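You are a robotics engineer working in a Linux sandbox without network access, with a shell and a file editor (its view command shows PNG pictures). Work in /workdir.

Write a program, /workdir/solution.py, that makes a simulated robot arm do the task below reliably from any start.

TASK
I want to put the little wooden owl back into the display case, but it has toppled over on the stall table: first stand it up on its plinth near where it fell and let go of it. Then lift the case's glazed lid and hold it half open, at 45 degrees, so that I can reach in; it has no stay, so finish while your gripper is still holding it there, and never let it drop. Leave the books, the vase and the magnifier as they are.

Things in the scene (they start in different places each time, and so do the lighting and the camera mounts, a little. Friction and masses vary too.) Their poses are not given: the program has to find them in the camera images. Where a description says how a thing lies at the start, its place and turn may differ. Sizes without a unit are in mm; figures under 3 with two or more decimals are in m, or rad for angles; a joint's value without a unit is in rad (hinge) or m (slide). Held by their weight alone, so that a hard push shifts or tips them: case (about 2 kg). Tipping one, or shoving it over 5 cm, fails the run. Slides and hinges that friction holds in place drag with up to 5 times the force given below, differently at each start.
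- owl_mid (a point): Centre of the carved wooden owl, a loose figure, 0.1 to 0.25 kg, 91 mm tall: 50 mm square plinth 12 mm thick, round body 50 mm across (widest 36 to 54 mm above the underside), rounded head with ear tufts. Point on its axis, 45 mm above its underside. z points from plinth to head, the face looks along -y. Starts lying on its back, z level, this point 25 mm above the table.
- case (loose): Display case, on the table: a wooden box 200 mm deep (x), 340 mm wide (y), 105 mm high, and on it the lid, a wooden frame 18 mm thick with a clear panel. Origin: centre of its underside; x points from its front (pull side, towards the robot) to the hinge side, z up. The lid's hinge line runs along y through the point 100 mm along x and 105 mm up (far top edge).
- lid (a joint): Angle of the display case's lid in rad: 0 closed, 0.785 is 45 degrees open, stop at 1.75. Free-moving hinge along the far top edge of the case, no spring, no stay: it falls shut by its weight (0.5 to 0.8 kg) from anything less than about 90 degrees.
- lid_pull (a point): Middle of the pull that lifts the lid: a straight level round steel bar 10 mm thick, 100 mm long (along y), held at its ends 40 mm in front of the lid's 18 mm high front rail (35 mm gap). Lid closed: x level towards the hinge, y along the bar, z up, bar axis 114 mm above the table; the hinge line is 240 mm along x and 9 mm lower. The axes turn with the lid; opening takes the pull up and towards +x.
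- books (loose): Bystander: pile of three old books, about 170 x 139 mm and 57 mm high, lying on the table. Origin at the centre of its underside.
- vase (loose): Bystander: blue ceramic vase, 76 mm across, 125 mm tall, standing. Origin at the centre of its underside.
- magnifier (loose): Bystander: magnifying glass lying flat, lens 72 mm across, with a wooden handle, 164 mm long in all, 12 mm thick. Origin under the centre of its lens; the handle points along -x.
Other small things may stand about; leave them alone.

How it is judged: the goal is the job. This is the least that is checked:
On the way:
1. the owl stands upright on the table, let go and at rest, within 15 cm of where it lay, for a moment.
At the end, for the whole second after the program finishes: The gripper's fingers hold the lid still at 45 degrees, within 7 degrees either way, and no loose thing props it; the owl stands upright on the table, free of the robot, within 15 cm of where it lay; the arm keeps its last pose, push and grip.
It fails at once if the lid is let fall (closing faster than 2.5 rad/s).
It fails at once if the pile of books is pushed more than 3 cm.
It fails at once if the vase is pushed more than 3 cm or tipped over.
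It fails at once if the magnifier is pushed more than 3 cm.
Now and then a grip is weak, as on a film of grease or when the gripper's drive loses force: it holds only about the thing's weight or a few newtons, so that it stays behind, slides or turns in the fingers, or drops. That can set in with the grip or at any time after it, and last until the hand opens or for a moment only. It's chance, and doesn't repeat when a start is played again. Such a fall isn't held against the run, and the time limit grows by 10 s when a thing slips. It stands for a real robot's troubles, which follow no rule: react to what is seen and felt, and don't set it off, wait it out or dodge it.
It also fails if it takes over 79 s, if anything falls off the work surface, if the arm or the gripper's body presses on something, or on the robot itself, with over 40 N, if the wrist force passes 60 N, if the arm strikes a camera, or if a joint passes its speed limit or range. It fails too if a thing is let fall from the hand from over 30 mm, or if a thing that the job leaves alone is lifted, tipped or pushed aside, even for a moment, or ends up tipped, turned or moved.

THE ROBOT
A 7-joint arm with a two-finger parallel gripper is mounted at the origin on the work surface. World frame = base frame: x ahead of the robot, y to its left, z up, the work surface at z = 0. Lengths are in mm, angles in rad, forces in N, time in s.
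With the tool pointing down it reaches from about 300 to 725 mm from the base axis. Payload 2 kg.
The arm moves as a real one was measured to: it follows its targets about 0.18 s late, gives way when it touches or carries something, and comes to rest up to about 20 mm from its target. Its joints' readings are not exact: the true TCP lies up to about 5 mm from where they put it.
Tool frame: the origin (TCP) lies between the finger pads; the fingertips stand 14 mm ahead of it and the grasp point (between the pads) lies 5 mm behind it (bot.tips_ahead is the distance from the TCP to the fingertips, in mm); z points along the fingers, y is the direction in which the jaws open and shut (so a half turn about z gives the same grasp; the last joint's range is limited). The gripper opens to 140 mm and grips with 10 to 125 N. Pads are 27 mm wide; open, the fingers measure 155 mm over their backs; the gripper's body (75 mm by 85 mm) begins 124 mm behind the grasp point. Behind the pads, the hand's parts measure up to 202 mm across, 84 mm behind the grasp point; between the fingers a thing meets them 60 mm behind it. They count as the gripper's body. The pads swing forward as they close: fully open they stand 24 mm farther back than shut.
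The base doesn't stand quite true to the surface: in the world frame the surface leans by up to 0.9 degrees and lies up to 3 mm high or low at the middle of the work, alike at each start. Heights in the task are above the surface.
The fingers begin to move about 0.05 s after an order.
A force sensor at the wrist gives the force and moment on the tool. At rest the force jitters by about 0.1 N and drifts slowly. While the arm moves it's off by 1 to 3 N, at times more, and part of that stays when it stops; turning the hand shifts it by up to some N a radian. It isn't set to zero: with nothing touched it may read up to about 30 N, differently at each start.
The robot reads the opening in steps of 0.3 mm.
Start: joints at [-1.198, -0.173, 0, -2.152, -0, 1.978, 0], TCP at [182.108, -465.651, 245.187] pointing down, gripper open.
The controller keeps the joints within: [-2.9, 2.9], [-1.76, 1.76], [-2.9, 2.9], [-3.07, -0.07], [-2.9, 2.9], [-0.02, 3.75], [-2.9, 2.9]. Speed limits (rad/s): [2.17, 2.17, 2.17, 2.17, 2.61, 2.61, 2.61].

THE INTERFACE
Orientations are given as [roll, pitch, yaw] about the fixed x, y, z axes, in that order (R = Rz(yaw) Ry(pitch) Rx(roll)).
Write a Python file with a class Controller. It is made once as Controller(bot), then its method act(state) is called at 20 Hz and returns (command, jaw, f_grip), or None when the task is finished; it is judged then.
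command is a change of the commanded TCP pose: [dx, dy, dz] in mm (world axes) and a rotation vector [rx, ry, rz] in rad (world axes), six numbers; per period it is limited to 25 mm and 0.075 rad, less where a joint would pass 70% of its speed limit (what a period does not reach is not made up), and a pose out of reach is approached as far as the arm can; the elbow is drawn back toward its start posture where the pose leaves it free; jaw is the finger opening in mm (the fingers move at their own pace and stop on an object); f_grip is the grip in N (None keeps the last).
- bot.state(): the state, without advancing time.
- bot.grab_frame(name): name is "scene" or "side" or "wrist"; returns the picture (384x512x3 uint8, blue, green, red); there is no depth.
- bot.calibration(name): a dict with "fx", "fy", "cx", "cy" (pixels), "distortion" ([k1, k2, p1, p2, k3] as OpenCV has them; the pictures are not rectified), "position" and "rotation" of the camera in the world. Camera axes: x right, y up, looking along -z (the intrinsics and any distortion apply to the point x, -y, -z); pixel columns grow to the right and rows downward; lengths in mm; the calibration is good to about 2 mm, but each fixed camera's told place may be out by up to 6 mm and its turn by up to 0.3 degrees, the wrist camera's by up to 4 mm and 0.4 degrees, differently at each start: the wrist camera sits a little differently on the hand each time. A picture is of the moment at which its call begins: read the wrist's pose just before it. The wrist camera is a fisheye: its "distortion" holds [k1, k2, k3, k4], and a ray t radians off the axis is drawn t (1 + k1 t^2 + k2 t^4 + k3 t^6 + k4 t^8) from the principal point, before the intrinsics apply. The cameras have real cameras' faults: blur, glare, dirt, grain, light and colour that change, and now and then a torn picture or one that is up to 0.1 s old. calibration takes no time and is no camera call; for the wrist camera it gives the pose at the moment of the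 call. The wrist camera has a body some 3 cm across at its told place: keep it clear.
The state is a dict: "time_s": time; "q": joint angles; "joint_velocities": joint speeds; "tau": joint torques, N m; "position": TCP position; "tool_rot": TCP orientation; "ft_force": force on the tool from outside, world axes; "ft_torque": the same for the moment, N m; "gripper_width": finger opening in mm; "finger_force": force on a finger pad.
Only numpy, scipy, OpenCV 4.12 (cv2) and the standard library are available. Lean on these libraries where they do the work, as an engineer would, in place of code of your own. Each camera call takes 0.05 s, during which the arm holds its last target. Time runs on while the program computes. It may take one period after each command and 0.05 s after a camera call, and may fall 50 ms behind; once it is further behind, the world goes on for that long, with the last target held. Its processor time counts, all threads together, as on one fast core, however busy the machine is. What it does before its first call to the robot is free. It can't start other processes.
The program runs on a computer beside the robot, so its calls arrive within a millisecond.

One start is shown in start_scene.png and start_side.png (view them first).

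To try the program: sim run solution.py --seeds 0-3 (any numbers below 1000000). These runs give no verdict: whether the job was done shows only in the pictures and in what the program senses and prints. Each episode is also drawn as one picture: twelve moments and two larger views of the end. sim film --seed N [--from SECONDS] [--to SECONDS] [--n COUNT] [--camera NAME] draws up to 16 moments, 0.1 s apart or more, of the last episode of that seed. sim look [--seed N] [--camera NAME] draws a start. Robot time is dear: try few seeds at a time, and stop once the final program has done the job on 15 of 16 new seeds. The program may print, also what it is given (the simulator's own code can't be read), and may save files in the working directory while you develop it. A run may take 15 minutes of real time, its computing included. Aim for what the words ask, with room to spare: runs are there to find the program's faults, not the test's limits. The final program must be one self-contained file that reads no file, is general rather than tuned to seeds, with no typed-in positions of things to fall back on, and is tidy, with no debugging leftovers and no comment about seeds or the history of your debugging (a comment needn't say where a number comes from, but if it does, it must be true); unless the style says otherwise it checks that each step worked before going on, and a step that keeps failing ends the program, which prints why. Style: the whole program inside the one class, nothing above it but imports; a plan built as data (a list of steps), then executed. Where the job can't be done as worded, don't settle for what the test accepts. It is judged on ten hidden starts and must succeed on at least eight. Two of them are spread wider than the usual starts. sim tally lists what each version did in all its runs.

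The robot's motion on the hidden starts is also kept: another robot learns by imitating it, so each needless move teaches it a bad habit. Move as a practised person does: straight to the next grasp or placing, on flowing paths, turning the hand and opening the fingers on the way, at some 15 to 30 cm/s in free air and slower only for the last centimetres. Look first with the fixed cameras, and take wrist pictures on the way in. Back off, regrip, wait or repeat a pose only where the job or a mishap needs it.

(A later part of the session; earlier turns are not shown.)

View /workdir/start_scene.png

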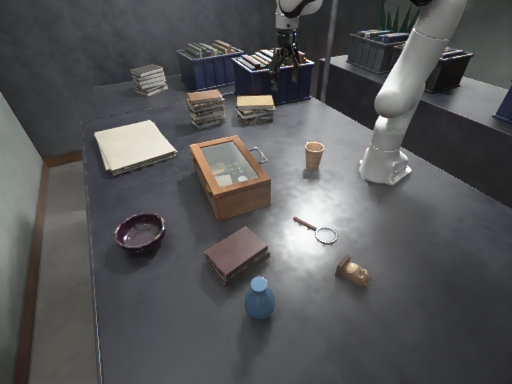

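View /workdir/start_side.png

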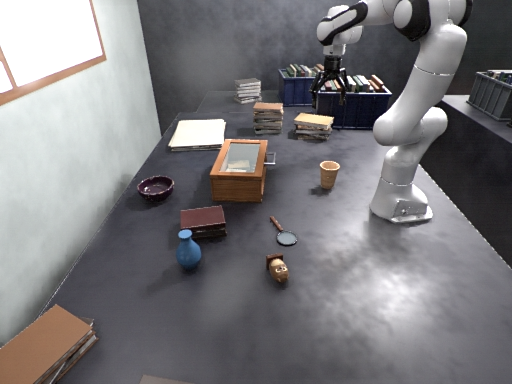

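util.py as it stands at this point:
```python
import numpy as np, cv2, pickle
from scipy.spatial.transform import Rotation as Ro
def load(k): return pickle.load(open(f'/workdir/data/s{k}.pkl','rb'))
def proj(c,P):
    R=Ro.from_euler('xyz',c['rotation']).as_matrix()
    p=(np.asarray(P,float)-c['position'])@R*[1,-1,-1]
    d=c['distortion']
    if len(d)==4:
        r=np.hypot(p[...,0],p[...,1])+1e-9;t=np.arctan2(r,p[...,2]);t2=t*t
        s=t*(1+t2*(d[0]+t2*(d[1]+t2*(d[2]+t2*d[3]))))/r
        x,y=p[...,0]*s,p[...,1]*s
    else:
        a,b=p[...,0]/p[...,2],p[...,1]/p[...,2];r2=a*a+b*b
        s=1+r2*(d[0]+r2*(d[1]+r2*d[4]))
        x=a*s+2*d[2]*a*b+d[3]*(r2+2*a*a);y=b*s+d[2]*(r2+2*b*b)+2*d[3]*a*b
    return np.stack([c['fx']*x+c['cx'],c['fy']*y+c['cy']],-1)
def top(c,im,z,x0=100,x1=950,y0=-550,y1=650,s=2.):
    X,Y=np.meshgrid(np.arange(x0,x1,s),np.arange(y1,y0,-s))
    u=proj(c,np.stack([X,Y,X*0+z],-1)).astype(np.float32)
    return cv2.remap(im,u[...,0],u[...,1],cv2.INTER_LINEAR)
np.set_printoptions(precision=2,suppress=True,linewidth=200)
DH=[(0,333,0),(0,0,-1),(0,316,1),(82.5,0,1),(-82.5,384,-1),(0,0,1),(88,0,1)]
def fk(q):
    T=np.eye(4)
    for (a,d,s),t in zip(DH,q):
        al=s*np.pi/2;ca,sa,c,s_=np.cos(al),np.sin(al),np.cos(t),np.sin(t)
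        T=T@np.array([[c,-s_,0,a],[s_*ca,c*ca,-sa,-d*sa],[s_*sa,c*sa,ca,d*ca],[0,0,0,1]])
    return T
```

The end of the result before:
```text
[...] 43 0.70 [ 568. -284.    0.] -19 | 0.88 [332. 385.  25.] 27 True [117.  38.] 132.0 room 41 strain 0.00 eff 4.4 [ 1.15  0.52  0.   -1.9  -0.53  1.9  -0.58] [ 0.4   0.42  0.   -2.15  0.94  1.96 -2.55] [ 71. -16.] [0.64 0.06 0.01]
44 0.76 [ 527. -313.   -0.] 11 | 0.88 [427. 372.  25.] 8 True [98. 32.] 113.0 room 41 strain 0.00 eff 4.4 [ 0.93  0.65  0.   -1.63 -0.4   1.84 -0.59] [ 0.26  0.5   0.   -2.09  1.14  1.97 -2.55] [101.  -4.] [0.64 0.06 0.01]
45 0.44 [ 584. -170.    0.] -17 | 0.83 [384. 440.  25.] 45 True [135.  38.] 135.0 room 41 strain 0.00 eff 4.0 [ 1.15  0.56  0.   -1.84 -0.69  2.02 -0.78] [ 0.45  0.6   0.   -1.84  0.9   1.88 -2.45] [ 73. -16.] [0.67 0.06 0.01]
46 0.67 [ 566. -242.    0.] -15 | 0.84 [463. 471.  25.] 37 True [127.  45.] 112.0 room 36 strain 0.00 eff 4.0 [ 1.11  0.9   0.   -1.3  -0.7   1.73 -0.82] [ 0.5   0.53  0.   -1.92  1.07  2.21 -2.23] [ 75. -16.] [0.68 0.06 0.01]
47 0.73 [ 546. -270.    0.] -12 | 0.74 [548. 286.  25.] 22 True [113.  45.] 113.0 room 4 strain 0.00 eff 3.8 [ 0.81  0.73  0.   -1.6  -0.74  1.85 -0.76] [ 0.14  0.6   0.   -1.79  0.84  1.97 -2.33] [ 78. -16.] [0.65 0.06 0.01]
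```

```bash
cd /workdir; cat > wrap.txt <<'E'

import pickle, time
Base = Controller
class Controller(Base):
    def __init__(s, bot):
        s.L=[]; s.F=[]; s.E=[]
        class B:
            tips_ahead=14
            state=staticmethod(bot.state); calibration=staticmethod(bot.calibration)
            def grab_frame(_,n):
                st=bot.state();c=bot.calibration(n);im=bot.grab_frame(n);s.F.append((n,st,c,im));return im
        s.tag=int(bot.calibration('scene')['position'][0]*1000)
        np.set_printoptions(precision=2,suppress=True,linewidth=200)
        super().__init__(B())
    def build_plan(s):
        p=super().build_plan()
        def w(st,run):
            def g():
                s.E.append((s.state['time_s'],st.name)); return (yield from run())
            return g
        for st in p: st.run=w(st,st.run)
        return p
    def fmt(s,x):
        return f'[{x.score:.2f} {x.place.round(1)} {np.degrees(x.angles).round(1)}]' if hasattr(x,'score') else (f'{x:.2f}' if isinstance(x,float) else str(x))
    def note(s,*a): print(f"{s.state['time_s']:.2f}",*map(s.fmt,a))
    def debug(s,*a): pass
    def refit(s,v,n,*a):
        r=super().refit(v,n,*a)
        if n=='owl': s.note('owl',len(v),r)
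        return r
    def trace_case(s,*a,**k):
        r=super().trace_case(*a,**k); s.note('case',r,r and s.bar(r)); return r
    def lid_angle(s,v):
        r=super().lid_angle(v); s.note('lid',np.degrees(r)); return r
    def fit(s,v,n,ang,*a):
        r=super().fit(v,n,ang,*a)
        if n=='owl' and s.E[-1][1]=='let go of the owl': s.note('check',r)
        return r
    def choose_owl_hold(s):
        h=super().choose_owl_hold()
        if h: s.note('hold',np.degrees(h.grasp[3:]).round(),np.degrees(h.release[3:]).round(),getattr(h,'room',''),getattr(h,'jaw',''))
        return h
    def act(s,st):
        c=super().act(st)
        s.L.append((st,s.pose.copy(),s.sag.copy(),s.measured_pose(),s.E[-1][1]))
        if c is None:
            print('tag',s.tag,[(round(t,1),n.split()[0]) for t,n in s.E])
            for n in('scene','side','wrist'): s.bot.grab_frame(n)
            pickle.dump((s.L,s.F,s.E),open(f'logs/r{s.tag}.pkl','wb'))
        return c
E
cat > go.sh <<'E'
cat solution.py wrap.txt > dev.py; sim run dev.py --seeds $1
E
cat > tr.py <<'E'
from util import *
import sys
L,F,E=pickle.load(open(f'logs/r{sys.argv[1]}.pkl','rb'))
a,b,k=float(sys.argv[2]),float(sys.argv[3]),int(sys.argv[4])
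f0=L[0][0]['ft_force']
for st,p,sag,m,n in L[::k]:
    if a<=st['time_s']<=b: print(f"{st['time_s']:.2f}",n[:7],p[:3].round(),np.degrees(p[3:]).round(),'err',(m-p)[:3].round(1),np.degrees(m-p)[3:].round(1),'sag',sag[:3].round(),'F',(st['ft_force']-f0).round(1),round(st['gripper_width'],1),round(st['finger_force']),st['q'][[2,3,6]])
E
sh go.sh 1
```

```text
seed 1: ran (18.06 s, 0.61 s of it while the program computed)
  peaks (forces smoothed over 0.04 s; joint_speed as a share of its limit): {'wrist_N': 6.97, 'joint_speed': 0.42}
  printed:
    0.05 case [0.62 [ 537.1 -231.1    0. ] [8.7 0.  0. ]] [ 398.69 -252.36  114.  ]
    0.60 owl 2 [0.88 [465.5 250.5  25. ] [  4. -90.   0.]]
    0.60 hold [94.  0. 32.] [109.   0. -58.]  
    4.01 owl 1 [0.79 [471.9 257.7  25. ] [  8.6 -90.    0. ]]
    4.21 owl 1 [0.85 [472.7 250.5  25. ] [  6.3 -90.    0. ]]
    4.36 owl 1 [0.86 [472.7 251.3  25. ] [  6.3 -90.    0. ]]
    4.51 owl 1 [0.84 [471.9 252.1  25. ] [  4. -90.   0.]]
    10.96 check [0.81 [471.3 262.2  45. ] [19.  0.  0.]]
    10.96 check [0.75 [459.4 245.5  25. ] [154. -90.   0.]]
    12.16 case [0.60 [ 540.7 -230.9    9.7] [7.8 0.  0. ]] [ 401.97 -249.87  123.71]
    12.36 case [0.58 [ 547.  -233.9    1. ] [8.2 0.  0. ]] [ 408.43 -253.85  115.01]
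    12.51 case [0.55 [ 540.3 -229.5    7.4] [8.1 0.  0. ]] [ 401.71 -249.22  121.36]
    12.66 case [0.54 [ 540.8 -232.6   -0.7] [8.7 0.  0. ]] [ 402.42 -253.73  113.32]
    16.41 lid 42.00
    The owl stands and the lid is held half open.
    tag 867881 [(0.0, 'survey'), (0.1, 'find'), (0.6, 'grasp'), (6.0, 'stand'), (9.7, 'let'), (11.0, 'grasp'), (14.4, 'lift')]
seed 1 drawn, picture: /workdir/pics/film_50_1.png
1 run
```

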